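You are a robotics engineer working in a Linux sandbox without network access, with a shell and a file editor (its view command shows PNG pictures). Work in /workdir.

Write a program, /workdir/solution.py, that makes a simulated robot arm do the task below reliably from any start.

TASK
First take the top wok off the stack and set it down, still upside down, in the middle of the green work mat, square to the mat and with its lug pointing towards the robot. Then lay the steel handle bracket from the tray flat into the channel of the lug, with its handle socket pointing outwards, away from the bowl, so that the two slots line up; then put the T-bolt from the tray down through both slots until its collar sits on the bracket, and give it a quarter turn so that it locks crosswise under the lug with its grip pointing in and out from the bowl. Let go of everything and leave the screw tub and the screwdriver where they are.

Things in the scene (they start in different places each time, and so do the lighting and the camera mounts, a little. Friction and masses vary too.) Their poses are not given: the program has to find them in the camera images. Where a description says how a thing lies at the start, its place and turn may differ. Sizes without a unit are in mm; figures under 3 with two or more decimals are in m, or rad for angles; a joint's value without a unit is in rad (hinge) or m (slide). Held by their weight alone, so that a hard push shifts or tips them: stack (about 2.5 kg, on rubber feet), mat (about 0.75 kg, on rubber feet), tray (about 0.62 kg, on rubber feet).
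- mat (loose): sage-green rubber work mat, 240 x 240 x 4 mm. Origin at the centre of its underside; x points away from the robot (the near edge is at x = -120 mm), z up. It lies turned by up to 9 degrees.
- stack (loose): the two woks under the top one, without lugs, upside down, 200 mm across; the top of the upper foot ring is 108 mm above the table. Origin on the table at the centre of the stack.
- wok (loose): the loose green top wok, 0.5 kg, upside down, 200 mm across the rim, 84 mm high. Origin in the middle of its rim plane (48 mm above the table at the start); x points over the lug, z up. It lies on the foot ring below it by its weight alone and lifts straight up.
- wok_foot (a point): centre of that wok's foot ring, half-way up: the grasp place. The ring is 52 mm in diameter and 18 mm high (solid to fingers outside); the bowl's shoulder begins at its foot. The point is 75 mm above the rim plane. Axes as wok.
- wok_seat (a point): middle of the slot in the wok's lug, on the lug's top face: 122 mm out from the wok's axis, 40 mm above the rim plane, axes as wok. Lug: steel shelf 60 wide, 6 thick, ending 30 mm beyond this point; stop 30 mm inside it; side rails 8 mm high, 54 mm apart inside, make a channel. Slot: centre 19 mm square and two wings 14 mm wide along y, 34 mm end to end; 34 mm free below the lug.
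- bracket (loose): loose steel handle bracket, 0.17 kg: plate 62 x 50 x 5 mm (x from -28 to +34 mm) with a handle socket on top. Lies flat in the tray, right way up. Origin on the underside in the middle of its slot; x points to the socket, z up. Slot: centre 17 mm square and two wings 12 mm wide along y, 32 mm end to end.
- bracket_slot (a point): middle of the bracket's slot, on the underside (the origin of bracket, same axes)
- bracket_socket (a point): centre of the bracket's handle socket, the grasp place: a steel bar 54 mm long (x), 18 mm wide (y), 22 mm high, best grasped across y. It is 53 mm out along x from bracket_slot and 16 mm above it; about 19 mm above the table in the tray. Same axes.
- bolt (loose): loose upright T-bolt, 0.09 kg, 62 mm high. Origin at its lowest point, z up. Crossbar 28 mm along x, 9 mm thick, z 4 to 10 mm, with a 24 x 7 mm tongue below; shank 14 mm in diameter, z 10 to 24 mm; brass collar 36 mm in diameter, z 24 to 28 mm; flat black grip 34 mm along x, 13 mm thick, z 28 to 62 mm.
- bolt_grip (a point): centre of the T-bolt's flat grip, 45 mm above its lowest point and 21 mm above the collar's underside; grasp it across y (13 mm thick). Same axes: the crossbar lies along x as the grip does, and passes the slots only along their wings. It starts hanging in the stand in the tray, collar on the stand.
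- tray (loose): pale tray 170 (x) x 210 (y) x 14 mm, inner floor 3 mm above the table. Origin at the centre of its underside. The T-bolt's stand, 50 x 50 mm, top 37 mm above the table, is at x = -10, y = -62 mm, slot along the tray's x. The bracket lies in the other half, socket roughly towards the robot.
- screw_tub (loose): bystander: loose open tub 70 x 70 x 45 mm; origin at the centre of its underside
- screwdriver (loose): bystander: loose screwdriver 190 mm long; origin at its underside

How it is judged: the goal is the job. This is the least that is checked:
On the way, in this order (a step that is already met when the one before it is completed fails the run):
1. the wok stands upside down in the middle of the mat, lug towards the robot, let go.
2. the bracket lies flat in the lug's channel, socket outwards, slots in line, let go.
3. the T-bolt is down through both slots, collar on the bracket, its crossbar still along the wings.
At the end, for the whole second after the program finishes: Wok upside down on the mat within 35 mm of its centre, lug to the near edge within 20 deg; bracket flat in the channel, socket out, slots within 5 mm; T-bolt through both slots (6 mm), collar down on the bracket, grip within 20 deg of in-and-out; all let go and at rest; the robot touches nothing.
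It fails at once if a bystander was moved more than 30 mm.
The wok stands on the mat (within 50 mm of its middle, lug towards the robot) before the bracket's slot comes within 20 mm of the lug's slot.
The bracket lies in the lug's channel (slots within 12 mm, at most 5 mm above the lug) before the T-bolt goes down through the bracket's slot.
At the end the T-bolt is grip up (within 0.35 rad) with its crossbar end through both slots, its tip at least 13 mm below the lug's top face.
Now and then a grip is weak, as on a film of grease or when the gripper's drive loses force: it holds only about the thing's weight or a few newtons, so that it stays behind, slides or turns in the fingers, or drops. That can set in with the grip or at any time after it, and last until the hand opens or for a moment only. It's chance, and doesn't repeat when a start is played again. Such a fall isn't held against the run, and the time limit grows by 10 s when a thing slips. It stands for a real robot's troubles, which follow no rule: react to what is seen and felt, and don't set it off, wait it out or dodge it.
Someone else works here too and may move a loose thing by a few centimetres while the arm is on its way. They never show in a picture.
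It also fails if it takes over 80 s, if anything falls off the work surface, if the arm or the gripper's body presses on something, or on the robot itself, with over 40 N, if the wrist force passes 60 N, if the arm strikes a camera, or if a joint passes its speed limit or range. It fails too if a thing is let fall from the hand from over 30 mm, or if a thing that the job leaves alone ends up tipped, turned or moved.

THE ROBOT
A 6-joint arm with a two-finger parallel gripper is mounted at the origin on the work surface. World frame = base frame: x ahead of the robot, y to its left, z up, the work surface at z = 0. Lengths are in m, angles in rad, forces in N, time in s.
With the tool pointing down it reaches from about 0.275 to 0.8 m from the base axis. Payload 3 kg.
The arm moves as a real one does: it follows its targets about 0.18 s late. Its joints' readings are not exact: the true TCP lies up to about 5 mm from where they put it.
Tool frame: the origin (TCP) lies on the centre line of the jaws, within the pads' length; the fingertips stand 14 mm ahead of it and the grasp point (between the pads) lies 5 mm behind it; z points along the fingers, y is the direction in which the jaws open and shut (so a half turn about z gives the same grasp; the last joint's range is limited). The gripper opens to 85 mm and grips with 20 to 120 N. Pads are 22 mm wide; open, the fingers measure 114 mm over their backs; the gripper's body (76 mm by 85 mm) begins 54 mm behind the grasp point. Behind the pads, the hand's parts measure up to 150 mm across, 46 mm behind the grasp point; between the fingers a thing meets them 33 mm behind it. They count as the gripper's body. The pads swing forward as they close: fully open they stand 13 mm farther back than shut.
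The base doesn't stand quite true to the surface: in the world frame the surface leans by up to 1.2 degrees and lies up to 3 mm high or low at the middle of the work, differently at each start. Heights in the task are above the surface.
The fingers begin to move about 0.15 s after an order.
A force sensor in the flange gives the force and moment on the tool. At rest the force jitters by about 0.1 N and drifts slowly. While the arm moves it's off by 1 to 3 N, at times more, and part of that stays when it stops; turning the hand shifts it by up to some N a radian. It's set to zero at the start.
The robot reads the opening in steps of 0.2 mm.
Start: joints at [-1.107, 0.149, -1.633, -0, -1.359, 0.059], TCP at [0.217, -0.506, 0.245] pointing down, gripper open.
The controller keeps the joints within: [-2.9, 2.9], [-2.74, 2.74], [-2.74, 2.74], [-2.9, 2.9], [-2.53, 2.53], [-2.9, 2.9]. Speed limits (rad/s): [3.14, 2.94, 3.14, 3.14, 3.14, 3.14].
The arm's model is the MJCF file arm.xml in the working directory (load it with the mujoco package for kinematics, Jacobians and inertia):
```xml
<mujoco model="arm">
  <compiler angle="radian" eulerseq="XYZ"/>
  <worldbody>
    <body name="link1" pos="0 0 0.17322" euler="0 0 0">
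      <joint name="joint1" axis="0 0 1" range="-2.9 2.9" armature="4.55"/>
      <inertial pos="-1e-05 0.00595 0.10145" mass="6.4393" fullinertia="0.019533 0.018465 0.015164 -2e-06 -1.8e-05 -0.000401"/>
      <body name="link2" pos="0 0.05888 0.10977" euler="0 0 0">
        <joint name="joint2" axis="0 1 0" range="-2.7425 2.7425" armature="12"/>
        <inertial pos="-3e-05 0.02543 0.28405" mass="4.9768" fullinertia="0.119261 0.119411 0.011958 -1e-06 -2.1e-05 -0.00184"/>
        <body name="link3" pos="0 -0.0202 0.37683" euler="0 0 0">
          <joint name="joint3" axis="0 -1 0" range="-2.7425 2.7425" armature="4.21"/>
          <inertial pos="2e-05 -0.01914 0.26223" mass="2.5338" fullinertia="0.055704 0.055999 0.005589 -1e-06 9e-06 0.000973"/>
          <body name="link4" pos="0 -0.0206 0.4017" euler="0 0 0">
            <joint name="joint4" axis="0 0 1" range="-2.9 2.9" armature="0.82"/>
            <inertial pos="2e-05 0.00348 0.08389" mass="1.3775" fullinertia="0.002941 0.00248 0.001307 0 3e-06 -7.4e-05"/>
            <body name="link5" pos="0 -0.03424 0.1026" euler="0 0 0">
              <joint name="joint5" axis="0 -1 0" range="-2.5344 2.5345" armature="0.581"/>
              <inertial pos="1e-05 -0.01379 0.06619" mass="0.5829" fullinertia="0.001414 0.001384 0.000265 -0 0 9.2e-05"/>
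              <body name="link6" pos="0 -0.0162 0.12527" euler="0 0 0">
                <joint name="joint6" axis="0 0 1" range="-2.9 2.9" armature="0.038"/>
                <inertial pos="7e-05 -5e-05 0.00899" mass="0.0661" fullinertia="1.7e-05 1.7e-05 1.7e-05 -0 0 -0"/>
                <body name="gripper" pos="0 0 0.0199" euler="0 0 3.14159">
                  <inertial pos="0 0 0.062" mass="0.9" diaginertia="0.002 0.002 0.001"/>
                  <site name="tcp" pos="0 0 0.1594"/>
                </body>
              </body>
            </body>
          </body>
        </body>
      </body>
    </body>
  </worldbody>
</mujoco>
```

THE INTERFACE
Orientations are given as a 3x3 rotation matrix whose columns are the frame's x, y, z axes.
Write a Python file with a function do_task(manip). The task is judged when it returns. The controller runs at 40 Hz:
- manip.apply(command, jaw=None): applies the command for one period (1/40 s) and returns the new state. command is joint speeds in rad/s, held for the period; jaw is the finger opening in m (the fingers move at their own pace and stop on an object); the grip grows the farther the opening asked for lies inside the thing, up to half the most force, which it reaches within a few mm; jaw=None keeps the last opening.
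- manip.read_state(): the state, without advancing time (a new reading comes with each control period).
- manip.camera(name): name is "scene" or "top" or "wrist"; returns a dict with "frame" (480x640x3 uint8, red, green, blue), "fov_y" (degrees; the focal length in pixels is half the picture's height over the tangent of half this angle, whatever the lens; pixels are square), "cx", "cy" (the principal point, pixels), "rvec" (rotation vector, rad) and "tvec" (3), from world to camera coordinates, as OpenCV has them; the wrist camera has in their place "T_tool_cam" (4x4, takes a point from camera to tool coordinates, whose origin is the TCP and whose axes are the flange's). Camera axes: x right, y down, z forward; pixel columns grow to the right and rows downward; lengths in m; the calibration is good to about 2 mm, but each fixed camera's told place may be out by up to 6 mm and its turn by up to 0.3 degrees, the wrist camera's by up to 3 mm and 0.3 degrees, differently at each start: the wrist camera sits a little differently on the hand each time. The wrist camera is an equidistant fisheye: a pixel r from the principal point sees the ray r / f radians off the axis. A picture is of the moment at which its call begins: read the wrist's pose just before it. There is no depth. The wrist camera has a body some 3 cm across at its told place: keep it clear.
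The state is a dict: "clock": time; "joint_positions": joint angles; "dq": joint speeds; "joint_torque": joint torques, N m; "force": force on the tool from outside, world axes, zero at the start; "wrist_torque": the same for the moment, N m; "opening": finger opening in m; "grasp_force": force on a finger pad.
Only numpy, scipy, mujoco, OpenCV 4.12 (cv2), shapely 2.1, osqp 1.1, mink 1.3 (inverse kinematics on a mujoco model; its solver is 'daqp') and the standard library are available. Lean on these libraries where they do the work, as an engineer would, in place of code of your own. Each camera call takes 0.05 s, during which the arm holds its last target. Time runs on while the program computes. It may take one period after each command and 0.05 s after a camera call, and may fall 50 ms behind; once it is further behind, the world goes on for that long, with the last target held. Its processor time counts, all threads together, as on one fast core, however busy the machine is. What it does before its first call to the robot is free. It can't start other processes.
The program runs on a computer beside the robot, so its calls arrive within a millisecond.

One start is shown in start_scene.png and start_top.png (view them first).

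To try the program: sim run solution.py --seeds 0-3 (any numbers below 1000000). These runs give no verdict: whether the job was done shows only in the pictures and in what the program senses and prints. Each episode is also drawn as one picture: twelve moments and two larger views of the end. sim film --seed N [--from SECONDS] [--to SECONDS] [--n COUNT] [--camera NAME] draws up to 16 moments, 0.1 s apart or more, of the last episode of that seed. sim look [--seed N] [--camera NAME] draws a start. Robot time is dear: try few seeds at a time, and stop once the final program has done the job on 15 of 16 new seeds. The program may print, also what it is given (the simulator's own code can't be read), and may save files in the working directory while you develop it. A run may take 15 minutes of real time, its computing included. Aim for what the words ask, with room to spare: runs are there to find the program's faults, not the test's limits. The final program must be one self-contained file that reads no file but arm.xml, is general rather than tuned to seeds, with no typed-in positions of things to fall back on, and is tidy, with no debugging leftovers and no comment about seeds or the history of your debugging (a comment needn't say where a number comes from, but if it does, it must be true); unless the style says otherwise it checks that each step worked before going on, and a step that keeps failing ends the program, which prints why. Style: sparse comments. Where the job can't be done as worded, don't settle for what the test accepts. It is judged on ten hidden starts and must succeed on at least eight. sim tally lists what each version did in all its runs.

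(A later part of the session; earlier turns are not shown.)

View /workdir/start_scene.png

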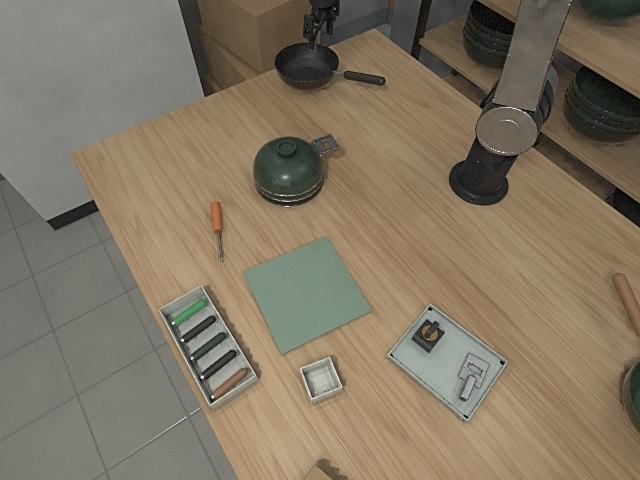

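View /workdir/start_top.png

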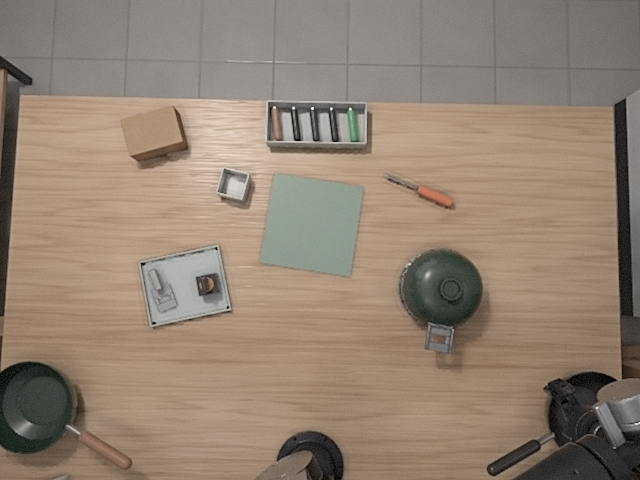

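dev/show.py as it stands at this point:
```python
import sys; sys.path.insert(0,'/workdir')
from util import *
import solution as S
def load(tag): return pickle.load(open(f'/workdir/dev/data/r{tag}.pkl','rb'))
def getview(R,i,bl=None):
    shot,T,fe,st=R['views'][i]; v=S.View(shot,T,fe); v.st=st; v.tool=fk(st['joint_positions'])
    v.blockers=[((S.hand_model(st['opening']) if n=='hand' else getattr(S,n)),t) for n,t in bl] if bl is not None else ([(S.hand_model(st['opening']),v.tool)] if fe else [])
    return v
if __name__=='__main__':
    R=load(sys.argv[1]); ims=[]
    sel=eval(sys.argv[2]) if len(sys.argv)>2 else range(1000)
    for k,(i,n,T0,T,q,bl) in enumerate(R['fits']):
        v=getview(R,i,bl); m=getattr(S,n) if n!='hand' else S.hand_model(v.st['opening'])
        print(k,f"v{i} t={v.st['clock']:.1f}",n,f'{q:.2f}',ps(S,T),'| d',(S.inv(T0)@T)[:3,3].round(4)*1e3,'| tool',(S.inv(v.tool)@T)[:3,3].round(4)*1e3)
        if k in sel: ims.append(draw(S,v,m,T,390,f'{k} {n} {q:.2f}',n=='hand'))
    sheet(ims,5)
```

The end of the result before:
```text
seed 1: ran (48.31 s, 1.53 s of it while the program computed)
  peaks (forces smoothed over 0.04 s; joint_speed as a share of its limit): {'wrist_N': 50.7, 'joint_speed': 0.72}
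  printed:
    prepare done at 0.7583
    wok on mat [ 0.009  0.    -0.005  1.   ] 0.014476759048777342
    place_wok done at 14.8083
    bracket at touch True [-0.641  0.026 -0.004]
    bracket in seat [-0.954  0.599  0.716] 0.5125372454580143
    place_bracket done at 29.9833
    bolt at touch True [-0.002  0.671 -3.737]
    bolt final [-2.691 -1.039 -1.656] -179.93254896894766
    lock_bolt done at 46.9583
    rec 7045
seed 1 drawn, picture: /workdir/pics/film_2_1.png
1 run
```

```bash
cd /workdir/dev; python show.py 7045; cat > plot.py <<'E'
from show import *
def plot(R,t0=0,t1=99,f='/workdir/m2.png'):
    st=[s[1] for s in R['states'] if t0<=s[1]['clock']<=t1]; t=np.array([s['clock'] for s in st])
    F=np.array([s['force'] for s in st]); z=np.array([fk(s['joint_positions'])[2,3] for s in st])*1e3
    rows=[('Fz',F[:,2:]),('Fxy',F[:,:2]),('z',z[:,None]),('open,grip',np.array([(s['opening']*1e3,s['grasp_force']) for s in st]))]
    im=np.full((260*len(rows),1900,3),255,np.uint8); X=lambda x:60+(x-t[0])/(t[-1]-t[0])*1830
    for k,(n,y) in enumerate(rows):
        lo,hi=y.min(),y.max()+1e-6; Y=lambda v:260*k+245-(v-lo)/(hi-lo)*230
        for v in np.linspace(lo,hi,6): cv2.line(im,(60,int(Y(v))),(1900,int(Y(v))),(225,)*3); cv2.putText(im,f'{v:.1f}',(2,int(Y(v))+4),0,.45,(0,0,0))
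        for x in np.arange(np.ceil(t[0]),t[-1],1 if t[-1]-t[0]<30 else 2): cv2.line(im,(int(X(x)),260*k),(int(X(x)),260*k+250),(225,)*3); cv2.putText(im,f'{x:.0f}',(int(X(x)),260*k+258),0,.4,(0,0,0))
        for j in range(y.shape[1]): cv2.polylines(im,[np.c_[X(t),Y(y[:,j])].astype(np.int32)],False,[(200,0,0),(0,0,200)][j],1,cv2.LINE_AA)
        cv2.putText(im,n,(70,260*k+20),0,.6,(0,100,0))
    cv2.imwrite(f,im)
if __name__=='__main__': plot(load(sys.argv[1]),*map(float,sys.argv[2:]))
E
python plot.py 7045
```

View /workdir/m.png

View /workdir/m2.png

View /workdir/pics/film_2_1.png

```text
0 v0 t=0.0 MAT 0.85 [662.7437  76.663    6.914 ] yaw 7.8 n [ 0.0025 -0.0019] | d [-2.4 -0.8  6.9] | tool [-359.  -639.3  238.2]
1 v0 t=0.0 TRAY 0.87 [528.7272 395.207   -2.6636] yaw 14.9 n [-0.0142  0.0112] | d [  1.7 -11.5  -2.7] | tool [-704.6 -641.6  248.2]
2 v0 t=0.0 FAR_WOK 0.67 [ 561.848  -282.3096   54.2564] yaw -156.8 n [0.0017 0.0016] | d [0.7 0.1 6.3] | tool [ -68.8 -405.2  190.6]
3 v1 t=0.8 hand 0.64 [ 217.1361 -502.1172  246.4157] yaw -66.8 n [-0.0253  0.0557] | d [-2.7 -1.8 -1.7] | tool [-2.7 -1.8 -1.7]
4 v2 t=2.7 WOK 0.54 [ 566.0615 -293.0215   46.8944] yaw -157.4 n [0.4935 1.4723] | d [ 0.4 11.5 -7.4] | tool [ 81.1 -39.4 168.1]
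5 v2 t=2.7 WOK 0.55 [ 565.9951 -293.0867   46.7303] yaw -157.4 n [0.4985 1.5358] | d [ 0.4 11.5 -7.5] | tool [ 81.1 -39.3 168.2]
6 v3 t=4.1 WOK 0.76 [ 566.1919 -296.1595   44.5758] yaw -159.1 n [1.2179 0.5986] | d [ 1.   2.9 -2.2] | tool [  2.8   1.2 112.2]
7 v4 t=7.5 WOK 0.75 [ 563.9533 -295.6847  117.6834] yaw -159.2 n [ 1.5504 -0.1556] | d [ 0.5 -0.3  0.1] | tool [-1.1  1.9 80.7]
8 v5 t=10.3 WOK 0.82 [661.1596  77.7254  50.5213] yaw -172.2 n [ 1.3579 -0.516 ] | d [ 0.1 -0.  -0.2] | tool [-1.2  2.  80.8]
9 v5 t=10.3 MAT 0.56 [670.6472  73.1209   5.8874] yaw 8.3 n [0.0392 0.178 ] | d [ 7.3 -4.6 -1. ] | tool [  4.7  -6.7 125.5]
10 v5 t=10.3 MAT 0.54 [670.5382  73.0092   5.6779] yaw 8.3 n [0.0771 0.0705] | d [ 7.2 -4.7 -1.2] | tool [  4.8  -6.6 125.7]
11 v6 t=14.8 WOK 0.81 [670.8022  72.7061  -1.4578] yaw -171.8 n [1.224  0.2333] | d [ 0.5  0.2 -2.1] | tool [ -2.3   3.4 141.6]
12 v6 t=14.8 MAT 0.56 [663.2858  70.891    1.6681] yaw 8.1 n [ 0.3912 -0.3133] | d [-7.5 -1.1 -4. ] | tool [ -1.6  11.1 138.3]
13 v6 t=14.8 MAT 0.52 [662.0954  71.0872   3.898 ] yaw 8.2 n [ 0.2356 -0.5222] | d [-8.6 -0.7 -1.8] | tool [ -1.9  12.2 136.1]
14 v7 t=17.1 TRAY 0.86 [529.3722 386.632   -7.182 ] yaw 15.4 n [0.1117 0.6901] | d [-1.6 -8.5 -4.5] | tool [ 46.1  -0.3 165.3]
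15 v7 t=17.1 BRACKET 0.80 [543.2414 431.8608  -2.0304] yaw -176.4 n [-0.0365 -0.5698] | d [51.3 19.9  2.7] | tool [ 84.3 -28.2 160.2]
16 v8 t=18.9 BRACKET 0.72 [543.3347 431.0876  -1.9666] yaw -176.7 n [-0.1302 -1.3342] | d [-0.   0.8  0.1] | tool [42.   0.7 93.8]
17 v9 t=22.6 BRACKET 0.81 [543.4399 431.2896  87.8356] yaw -176.8 n [0.7834 0.3494] | d [-0.4  0.2  0.3] | tool [42.4  0.2 22.9]
18 v10 t=24.6 BRACKET 0.84 [519.5228 116.9128  79.5398] yaw -171.8 n [6.3975 1.8632] | d [ 3.1 -0.3 -7.5] | tool [39.2 -0.1 30.4]
19 v10 t=24.6 LUG 0.77 [551.875   55.6078  40.5867] yaw -171.5 n [0.0491 0.3846] | d [-1.   0.  -0.6] | tool [62.4 65.2 69.3]
20 v11 t=26.1 BRACKET 0.81 [552.3079  55.7557  63.1398] yaw -171.3 n [1.2263 0.8676] | d [ 0.4 -0.  -1. ] | tool [38.7 -0.1 31.3]
21 v11 t=26.1 LUG 0.62 [552.3639  56.072   40.9791] yaw -171.8 n [0.0829 0.3987] | d [-0.6 -0.4  0.4] | tool [36.2 -0.1 53.3]
22 v12 t=29.5 BRACKET 0.85 [552.686   55.6576  41.1006] yaw -171.1 n [ 0.3062 -0.0344] | d [-0.8  0.1  0.5] | tool [34.8  1.6 64.7]
23 v12 t=29.5 LUG 0.82 [551.6547  56.1067  40.3821] yaw -171.7 n [0.0515 0.4163] | d [ 0.1 -0.5 -0.2] | tool [33.8  1.  65.3]
24 v13 t=31.7 BOLT 0.86 [536.4924 325.0645   7.801 ] yaw 15.6 n [-0.594  -0.0318] | d [0.5 0.6 1.3] | tool [ 50.   -0.6 109.3]
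25 v14 t=33.0 BOLT 0.78 [535.5182 325.2712   7.2047] yaw 14.6 n [-0.0676 -0.34  ] | d [-0.9  0.5 -0.6] | tool [-1.3 -0.3 89.5]
26 v15 t=36.3 BOLT 0.60 [534.1956 325.5355  75.505 ] yaw 12.5 n [ 0.4205 -0.5636] | d [-0.2 -0.1 -0.3] | tool [-1.  -0.4 54.4]
27 v16 t=38.2 BOLT 0.67 [542.8274 125.4813  76.9095] yaw -81.3 n [-0.6339 -0.8012] | d [ 0.6  0.2 -0.5] | tool [-0.4 -0.5 54.9]
28 v16 t=38.2 BRACKET 0.85 [551.4525  54.09    40.9002] yaw -171.0 n [ 0.0301 -0.4877] | d [ 1.5  1.4 -0.2] | tool [71.5  2.  90.9]
29 v17 t=40.2 BOLT 0.74 [551.9745  54.909   51.0346] yaw -81.1 n [-0.0415 -0.6071] | d [-0.8  0.1 -0.5] | tool [-1.2 -0.7 55.4]
30 v17 t=40.2 BRACKET 0.63 [551.7426  54.4624  40.5419] yaw -171.2 n [ 0.007 -0.507] | d [-0.3 -0.3 -0.4] | tool [-1.  -0.5 65.9]
31 v18 t=47.0 BOLT 0.84 [553.9369  55.7131  20.2555] yaw 9.1 n [0.9468 0.1209] | d [ 1.3 -0.3  2.9] | tool [ -0.2  -1.3 100.2]
```

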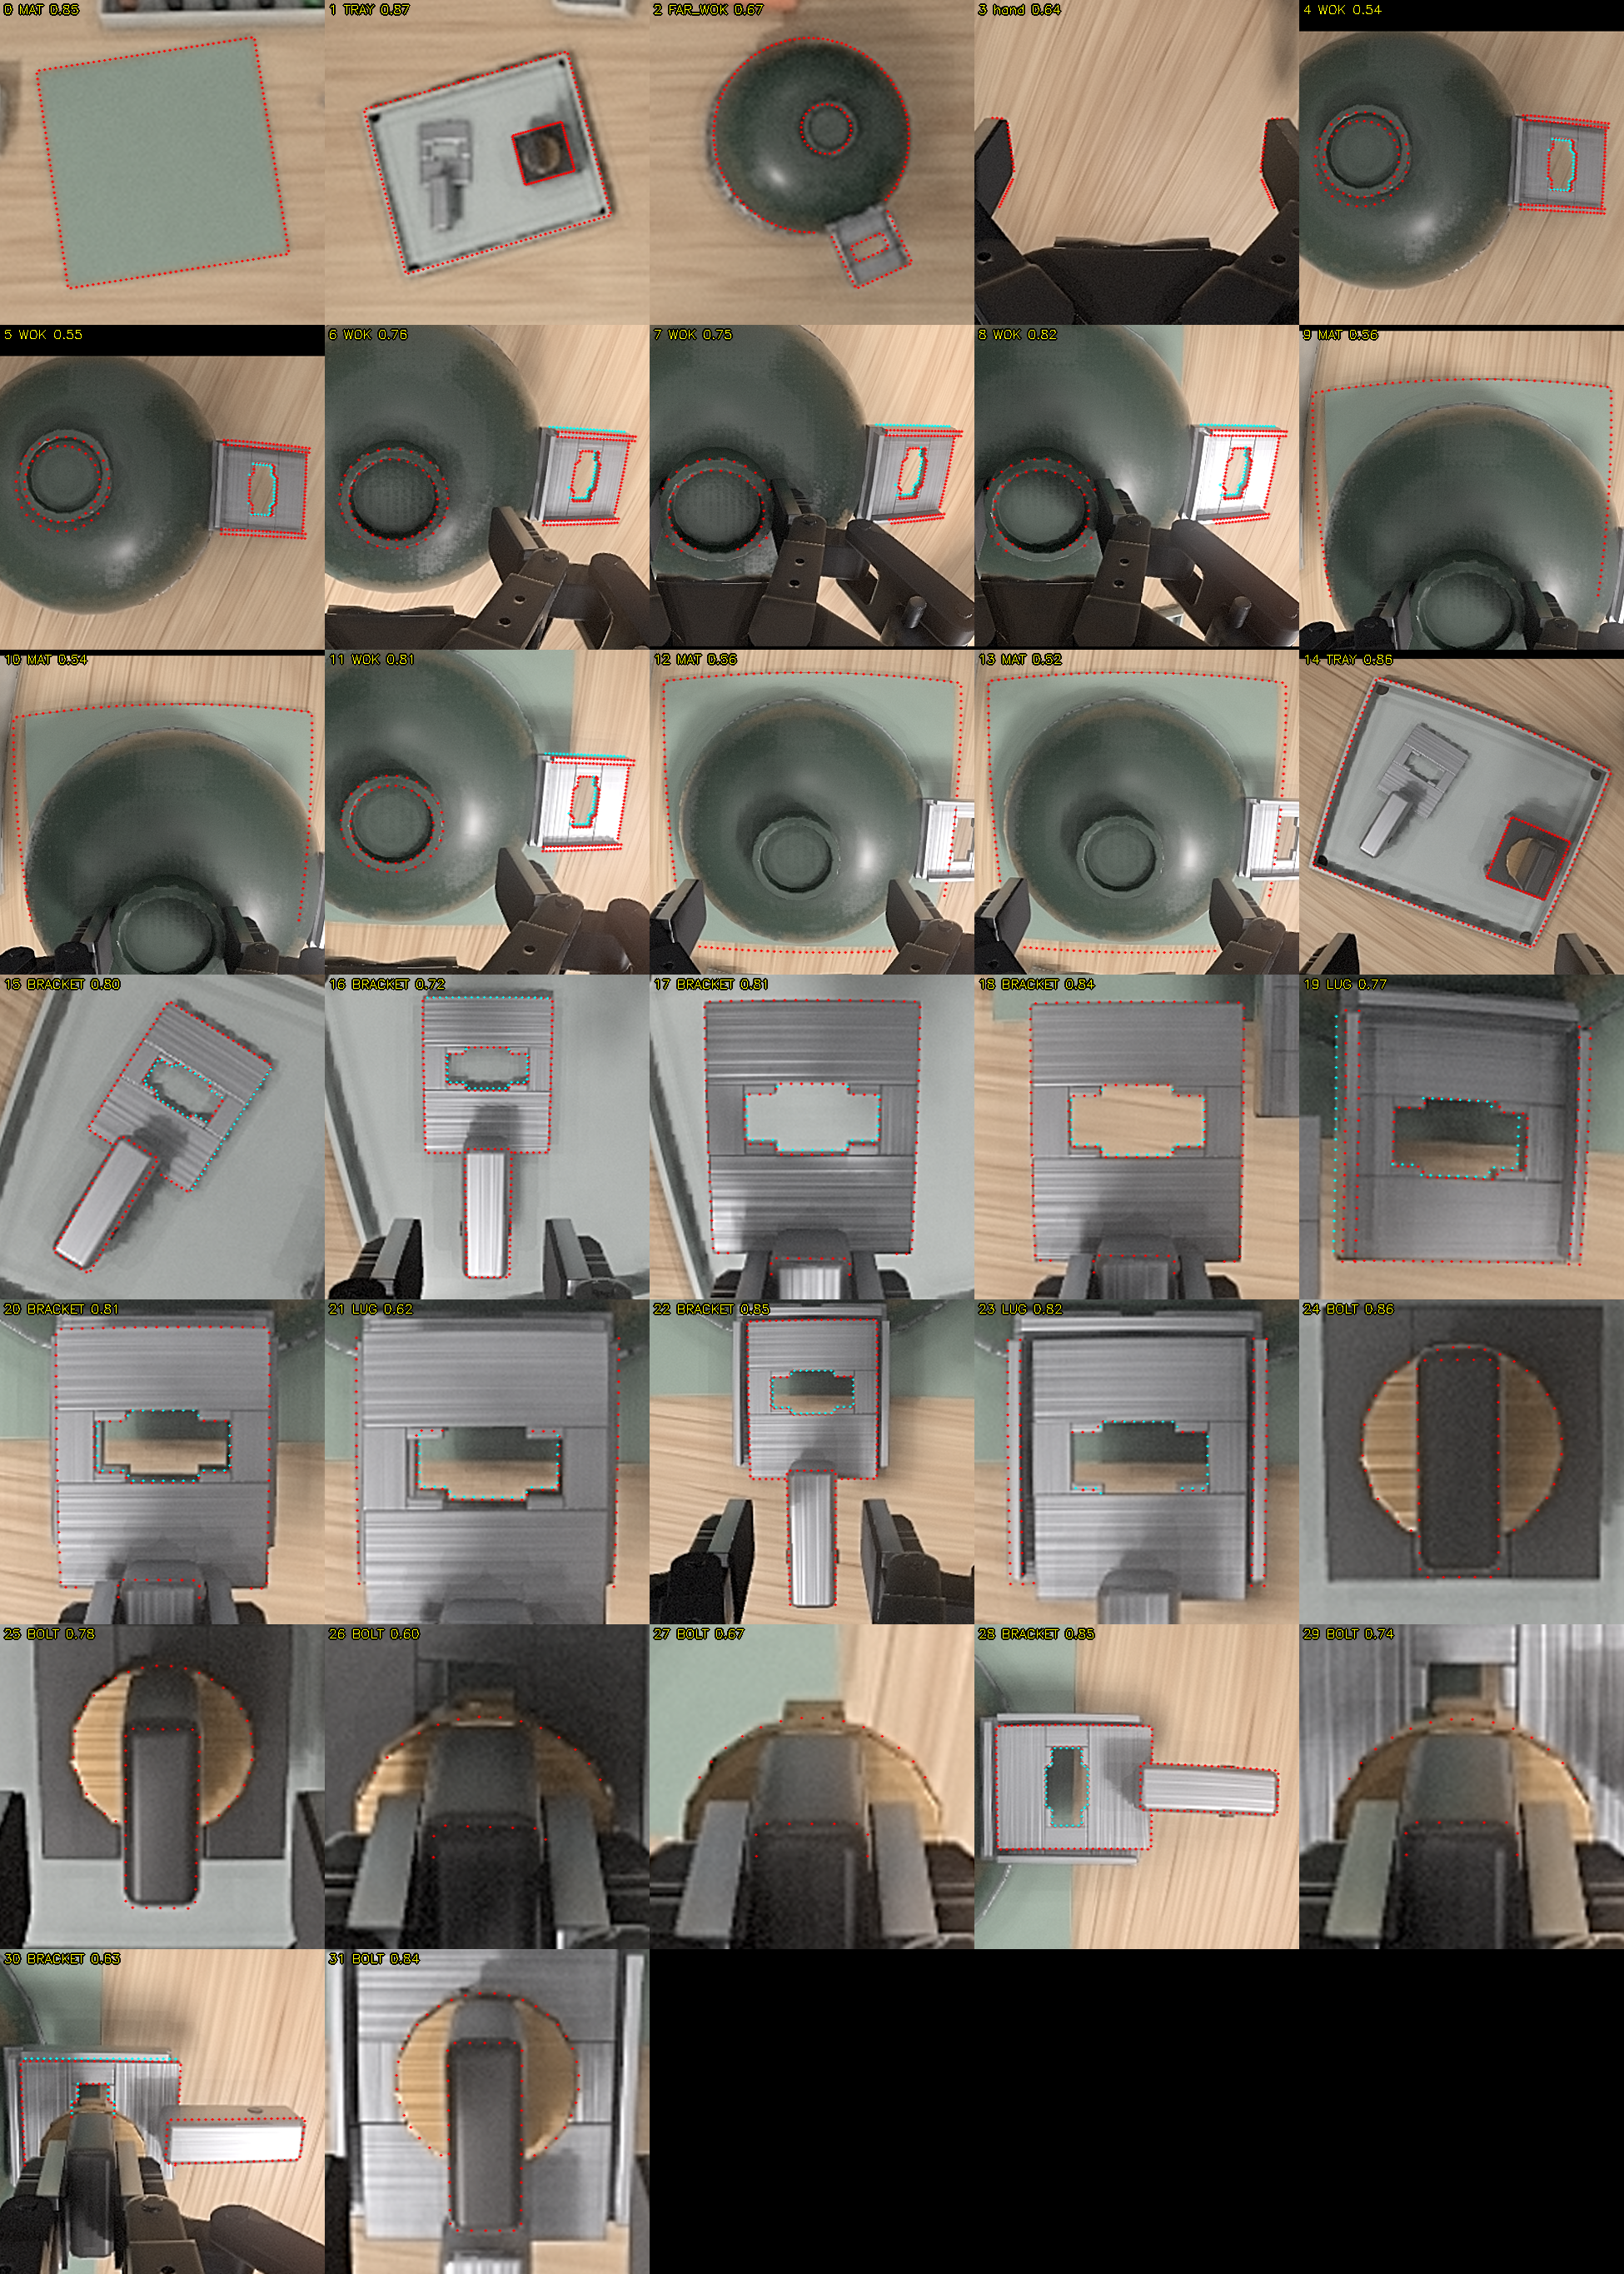

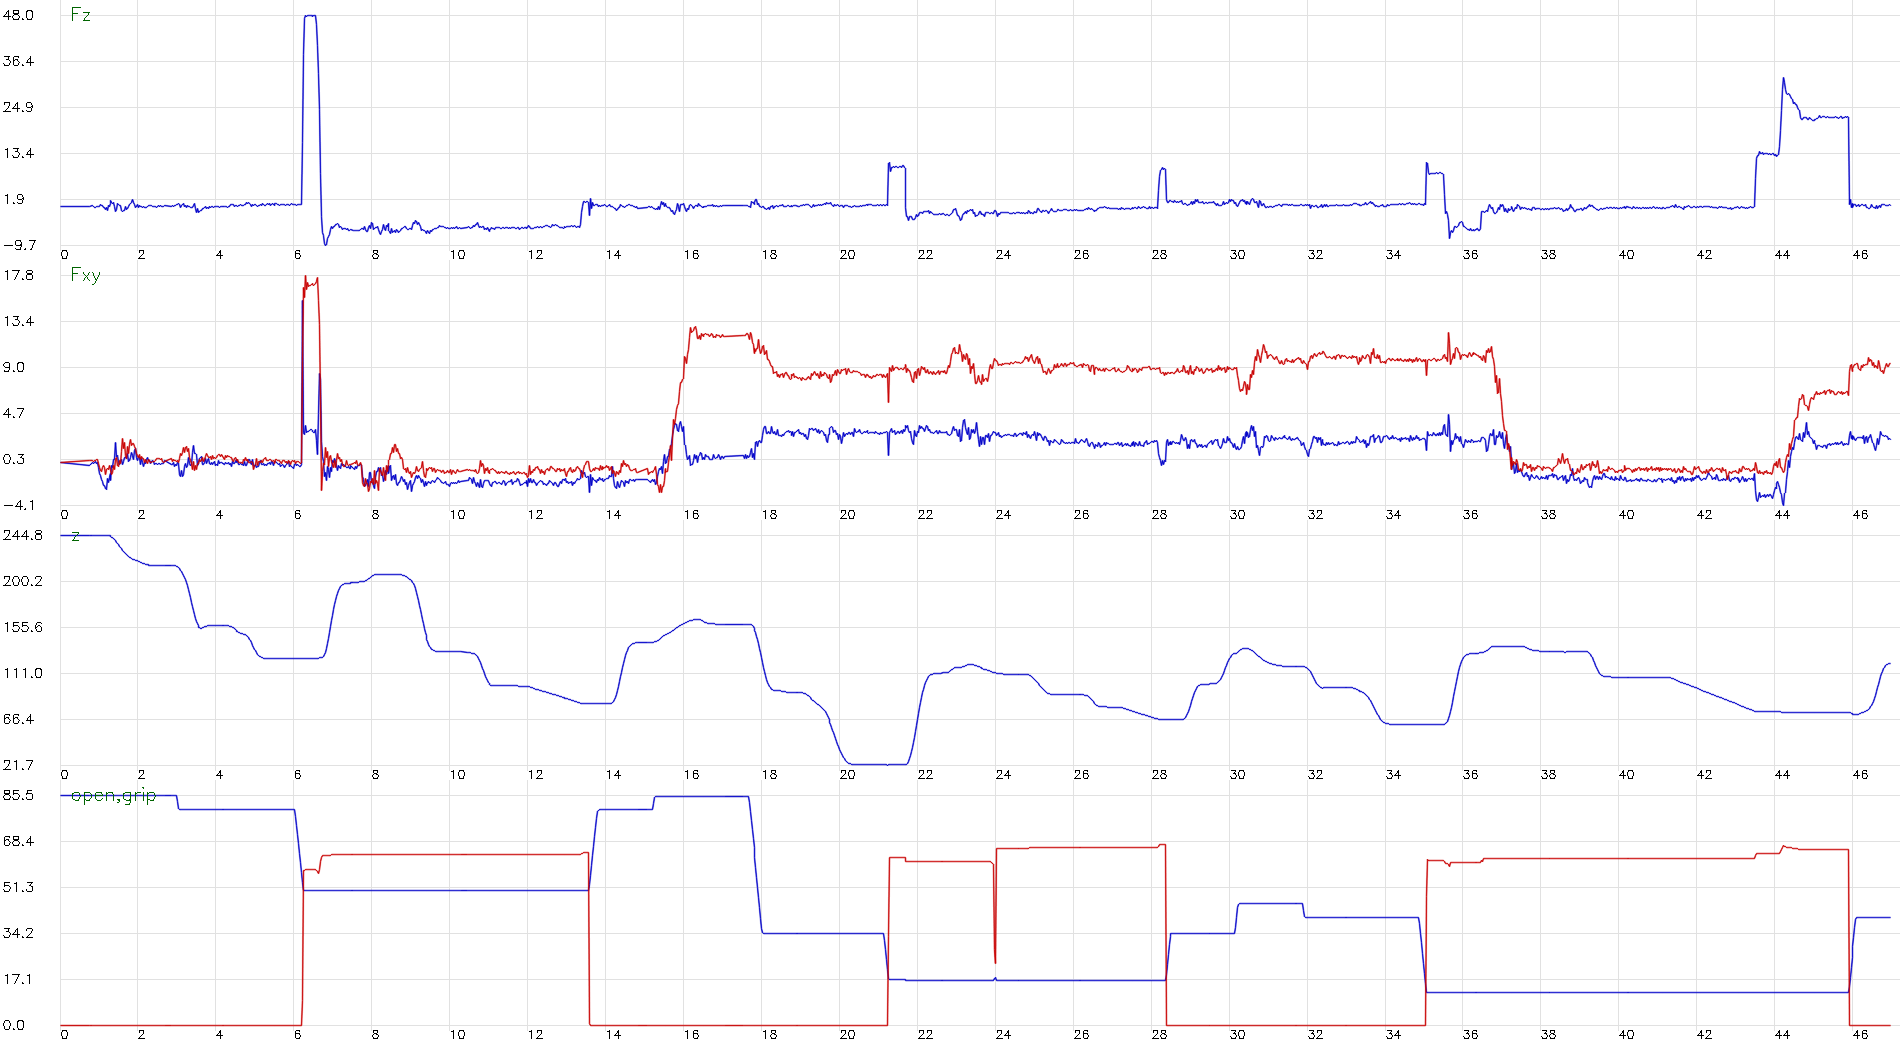

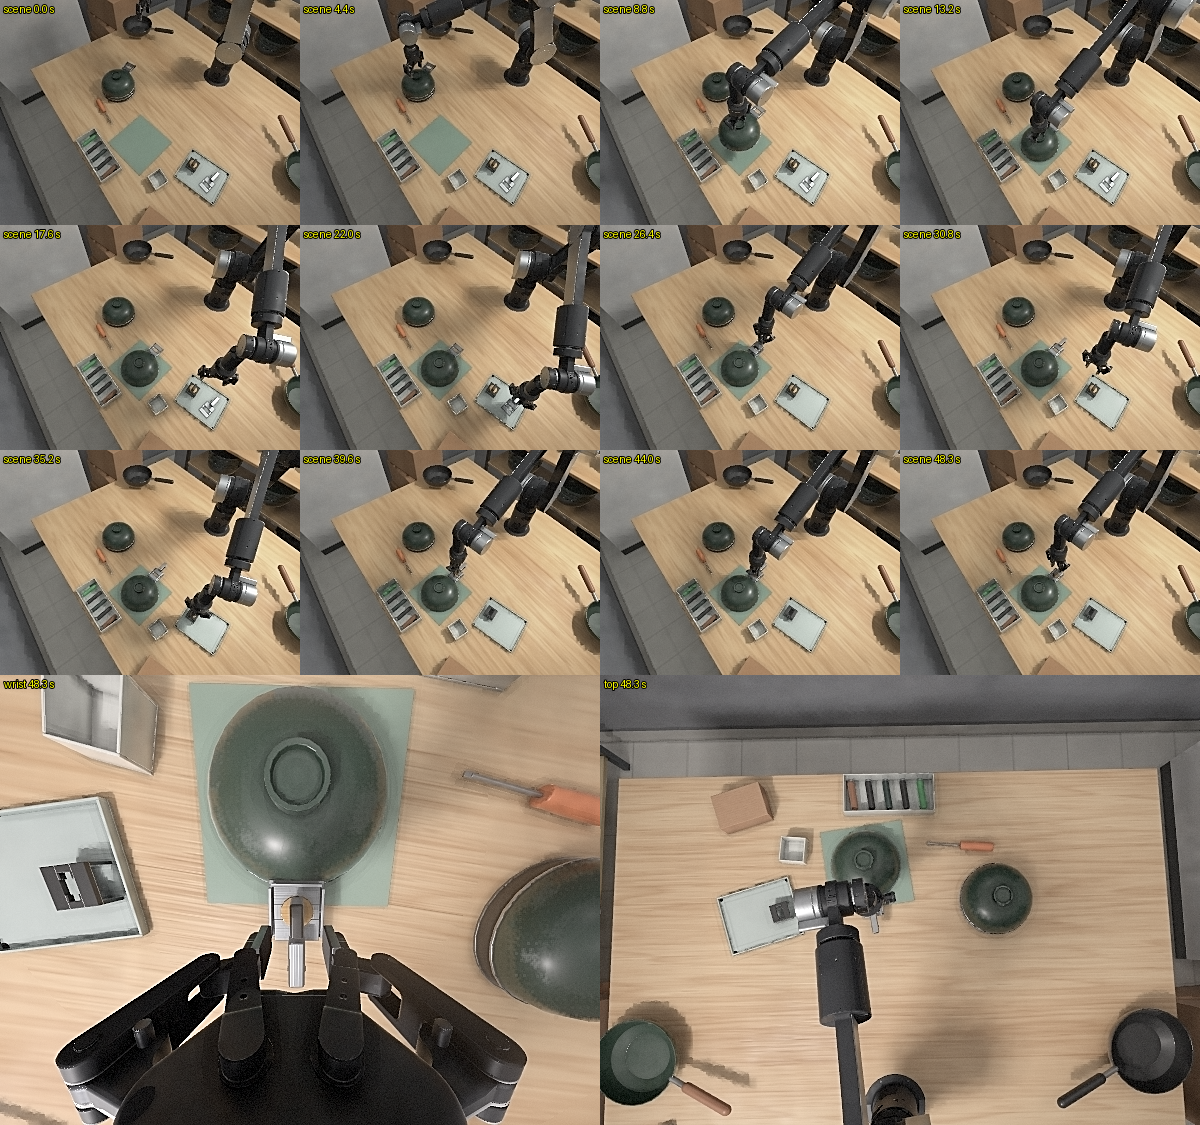

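```bash
cd /workdir; sim film --seed 1 --from 35 --to 37 --n 8 --camera scene; cd dev; python plot.py 7045 34 47; python - <<'E'
from show import *
R=load('7045')
q=R['states'][0][1]['joint_positions'].copy()
for c,s,j in [(x[0],x[1],x[2] if len(x)>2 else None) for x in R['states']]:
    q=q+c/40
    if 43.2<s['clock']<44.6 or 27.9<s['clock']<28.4 or 13.2<s['clock']<13.6: print(round(s['clock'],3),(fk(q)[:3,3]*1e3).round(2),(fk(s['joint_positions'])[:3,3]*1e3).round(2),s['force'].round(1))
ims=[cv2.resize(R['views'][i][0]['frame'][...,::-1],None,fx=1.5,fy=1.5) for i in (14,15)]
sheet(ims,2)
E
```

View /workdir/m.png

```text
picture: /workdir/pics/part_0_1.png
13.208 [670.65  72.81  81.02] [671.04  72.76  83.66] [-2.1 -0.9 -4.7]
13.233 [670.65  72.81  80.72] [671.05  72.76  83.35] [-1.8 -0.8 -5. ]
13.258 [670.65  72.81  80.42] [671.04  72.77  83.05] [-1.8 -0.5 -5.2]
13.283 [670.65  72.81  80.12] [671.03  72.77  82.73] [-1.6 -0.4 -5.1]
13.308 [670.65  72.81  79.82] [671.03  72.78  82.46] [-1.6 -0.6 -5.1]
13.333 [670.65  72.81  79.52] [671.02  72.76  82.12] [-1.7 -0.6 -5.1]
13.358 [670.65  72.81  79.22] [671.04  72.76  81.86] [-1.6 -0.9 -4.6]
13.383 [670.65  72.81  78.92] [671.1   72.76  81.63] [-0.8 -1.1 -1.5]
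13.408 [670.65  72.81  81.63] [671.22  72.74  81.49] [-1.1 -1.5  0.1]
13.433 [670.65  72.81  81.63] [671.26  72.69  81.36] [-1.1 -0.7  1.4]
13.458 [670.65  72.81  81.63] [671.29  72.59  81.36] [-1.  -0.3  1.3]
13.483 [670.65  72.81  81.63] [671.3   72.54  81.4 ] [-1.4 -0.2  1. ]
13.508 [670.65  72.81  81.63] [671.3   72.52  81.38] [-1.5  0.1  1.3]
13.533 [670.65  72.81  81.63] [671.29  72.53  81.38] [-1.4  0.   1.3]
13.558 [670.65  72.81  81.63] [671.3   72.54  81.39] [-1.3  0.1  1.1]
13.583 [670.65  72.81  81.63] [671.23  72.53  81.24] [-2.9 -0.6 -2.2]
27.908 [509.7   48.54  66.88] [510.13  48.59  69.39] [ 1.7  9.  -0.6]
27.933 [509.7   48.54  66.58] [510.12  48.61  69.11] [ 1.8  9.1 -0.5]
27.958 [509.7   48.54  66.28] [510.13  48.59  68.81] [ 1.8  9.1 -0.1]
27.983 [509.7   48.54  65.98] [510.12  48.6   68.51] [ 1.8  8.8 -0.4]
28.008 [509.7   48.54  65.68] [510.14  48.58  68.22] [ 1.9  8.8 -0.2]
28.033 [509.7   48.54  65.38] [510.11  48.59  67.92] [ 2.   8.9 -0.3]
28.058 [509.7   48.54  65.08] [510.11  48.6   67.6 ] [ 1.9  8.9 -0.4]
28.083 [509.7   48.54  64.78] [510.13  48.61  67.31] [ 2.   8.9 -0.3]
28.108 [509.7   48.54  64.48] [510.12  48.6   67.01] [ 2.   8.8 -0.2]
28.133 [509.7   48.54  64.18] [510.11  48.59  66.71] [ 2.1  8.9 -0.3]
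28.158 [509.7   48.54  63.88] [510.13  48.6   66.42] [ 1.9  8.9 -0.5]
28.183 [509.7   48.54  63.58] [510.17  48.61  66.17] [0.8 8.9 4. ]
28.208 [509.7   48.54  66.17] [510.3   48.61  66.01] [0.4 9.  7.6]
28.233 [509.7   48.54  66.17] [510.4   48.62  65.88] [0.2 8.5 9. ]
28.258 [509.7   48.54  66.17] [510.46  48.61  65.83] [-0.3  8.4  9.3]
28.283 [509.7   48.54  66.17] [510.48  48.62  65.84] [0.1 8.5 9.8]
28.308 [509.7   48.54  66.17] [510.48  48.63  65.85] [-0.2  8.5  9.4]
28.333 [509.7   48.54  66.17] [510.49  48.62  65.84] [0.2 8.2 9.5]
28.358 [509.7   48.54  66.17] [510.49  48.62  65.84] [0.1 8.5 9.4]
28.383 [509.7   48.54  66.17] [510.44  48.62  65.79] [1.8 8.3 1.8]
43.208 [551.55  54.35  75.04] [552.07  53.67  78.15] [-1.6 -0.4 -0.4]
43.233 [551.55  54.35  74.67] [552.08  53.67  77.75] [-1.8 -0.6 -0.3]
43.258 [551.55  54.35  74.29] [552.07  53.67  77.39] [-1.6 -0.7 -0.4]
43.283 [551.55  54.35  73.92] [552.06  53.67  77.01] [-1.9 -0.6 -0.2]
43.308 [551.55  54.35  73.54] [552.09  53.68  76.65] [-1.7 -0.7 -0.4]
43.333 [551.55  54.35  73.17] [552.05  53.68  76.26] [-1.6 -0.7 -0.4]
43.358 [551.55  54.35  72.79] [552.07  53.66  75.88] [-1.6 -0.7 -0.2]
43.383 [551.55  54.35  72.42] [552.07  53.67  75.51] [-1.7 -0.9 -0.1]
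43.408 [551.55  54.35  72.04] [552.07  53.66  75.13] [-1.6 -0.8 -0.2]
43.433 [551.55  54.35  71.67] [552.07  53.69  74.75] [-1.6 -0.8 -0.2]
43.458 [551.55  54.35  71.29] [552.06  53.68  74.37] [-1.8 -0.6 -0.3]
43.483 [551.55  54.35  70.92] [552.07  53.68  74.02] [-1.1 -0.9 -0.1]
43.508 [551.55  54.35  70.54] [552.11  53.69  73.7 ] [-2.7 -0.   7. ]
43.533 [551.55  54.35  73.7 ] [552.13  53.67  73.54] [-3.6 -0.5 12. ]
43.558 [551.55  54.35  73.7 ] [552.08  53.66  73.4 ] [-3.8 -1.  12.9]
43.583 [551.55  54.35  73.7 ] [552.06  53.69  73.36] [-3.4 -1.1 12.8]
43.608 [551.55  54.35  73.7 ] [552.11  53.67  73.4 ] [-2.9 -0.8 13.8]
43.633 [551.55  54.35  73.7 ] [552.06  53.67  73.37] [-3.4 -1.1 13.3]
43.658 [551.55  54.35  73.7 ] [552.08  53.67  73.39] [-3.3 -1.  13.3]
43.683 [551.55  54.35  73.7 ] [552.08  53.66  73.39] [-3.1 -1.  13.5]
43.708 [551.55  54.35  73.7 ] [552.09  53.66  73.39] [-3.3 -1.2 13.1]
43.733 [551.55  54.35  73.7 ] [552.07  53.69  73.37] [-3.1 -0.9 13.3]
43.758 [551.55  54.35  73.7 ] [552.09  53.66  73.39] [-3.4 -1.  13.2]
43.783 [551.55  54.35  73.7 ] [552.1   53.67  73.41] [-3.2 -0.8 13.2]
43.808 [551.55  54.35  73.71] [552.09  53.67  73.39] [-3.1 -1.1 13.2]
43.833 [551.55  54.36  73.71] [552.06  53.68  73.36] [-3.2 -1.  13.1]
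43.858 [551.55  54.36  73.71] [552.1   53.65  73.39] [-3.1 -1.1 13.3]
43.883 [551.55  54.36  73.71] [552.08  53.69  73.39] [-3.1 -1.  13.1]
43.908 [551.55  54.36  73.72] [552.08  53.68  73.36] [-3.3 -1.2 13.1]
43.933 [551.55  54.36  73.72] [552.08  53.69  73.4 ] [-3.5 -1.  13.3]
43.958 [551.55  54.36  73.73] [552.08  53.67  73.38] [-3.1 -0.4 13.3]
43.983 [551.54  54.36  73.74] [552.1   53.69  73.38] [-2.7 -0.1 12.8]
44.008 [551.54  54.36  73.75] [552.12  53.69  73.37] [-2.5 -0.3 13. ]
44.033 [551.54  54.36  73.76] [552.09  53.68  73.37] [-2.5  0.1 12.5]
44.058 [551.54  54.36  73.77] [552.08  53.68  73.37] [-2.1 -0.2 12.7]
44.083 [551.54  54.36  73.78] [552.1   53.7   73.38] [-1.9 -0.5 12.8]
44.108 [551.54  54.36  73.79] [552.11  53.68  73.38] [-2.2  0.  13.1]
44.133 [551.53  54.36  73.81] [552.16  53.7   73.34] [-2.4  0.4 15.1]
44.158 [551.53  54.36  73.83] [552.19  53.7   73.22] [-2.9 -0.5 18.9]
44.183 [551.53  54.36  73.84] [552.19  53.68  73.05] [-3.1 -0.6 24. ]
44.208 [551.53  54.37  73.86] [552.25  53.67  72.93] [-3.9 -0.8 29.2]
44.233 [551.53  54.37  73.88] [552.39  53.7   72.86] [-4.1 -1.  32.2]
44.258 [551.52  54.37  73.9 ] [552.58  53.71  72.84] [-3.  -0.8 31. ]
44.283 [551.52  54.37  73.92] [552.77  53.75  72.85] [-2.9 -0.1 29.4]
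44.308 [551.52  54.37  73.93] [552.95  53.79  72.87] [-1.6  0.4 28.3]
44.333 [551.51  54.37  73.95] [553.05  53.81  72.84] [-0.9  0.7 28.1]
44.358 [551.51  54.37  73.97] [553.14  53.85  72.83] [ 0.1  0.5 28.4]
44.383 [551.51  54.38  73.99] [553.22  53.86  72.83] [-0.5  1.8 28. ]
44.408 [551.51  54.38  74.01] [553.25  53.87  72.85] [ 0.5  1.1 27.5]
44.433 [551.5   54.38  74.03] [553.21  53.88  72.83] [ 1.   1.8 27. ]
44.458 [551.5   54.38  74.05] [553.19  53.89  72.82] [ 1.3  2.1 26.8]
44.483 [551.5   54.38  74.07] [553.19  53.88  72.82] [ 1.2  2.4 25.8]
44.508 [551.5   54.38  74.08] [553.19  53.9   72.83] [ 1.9  4.  25.9]
44.533 [551.5   54.38  74.1 ] [553.16  53.89  72.81] [ 2.4  4.  25.5]
44.558 [551.49  54.38  74.11] [553.18  53.89  72.83] [ 2.4  4.2 25.6]
44.583 [551.49  54.39  74.13] [553.16  53.9   72.82] [ 2.2  4.2 24.7]
```

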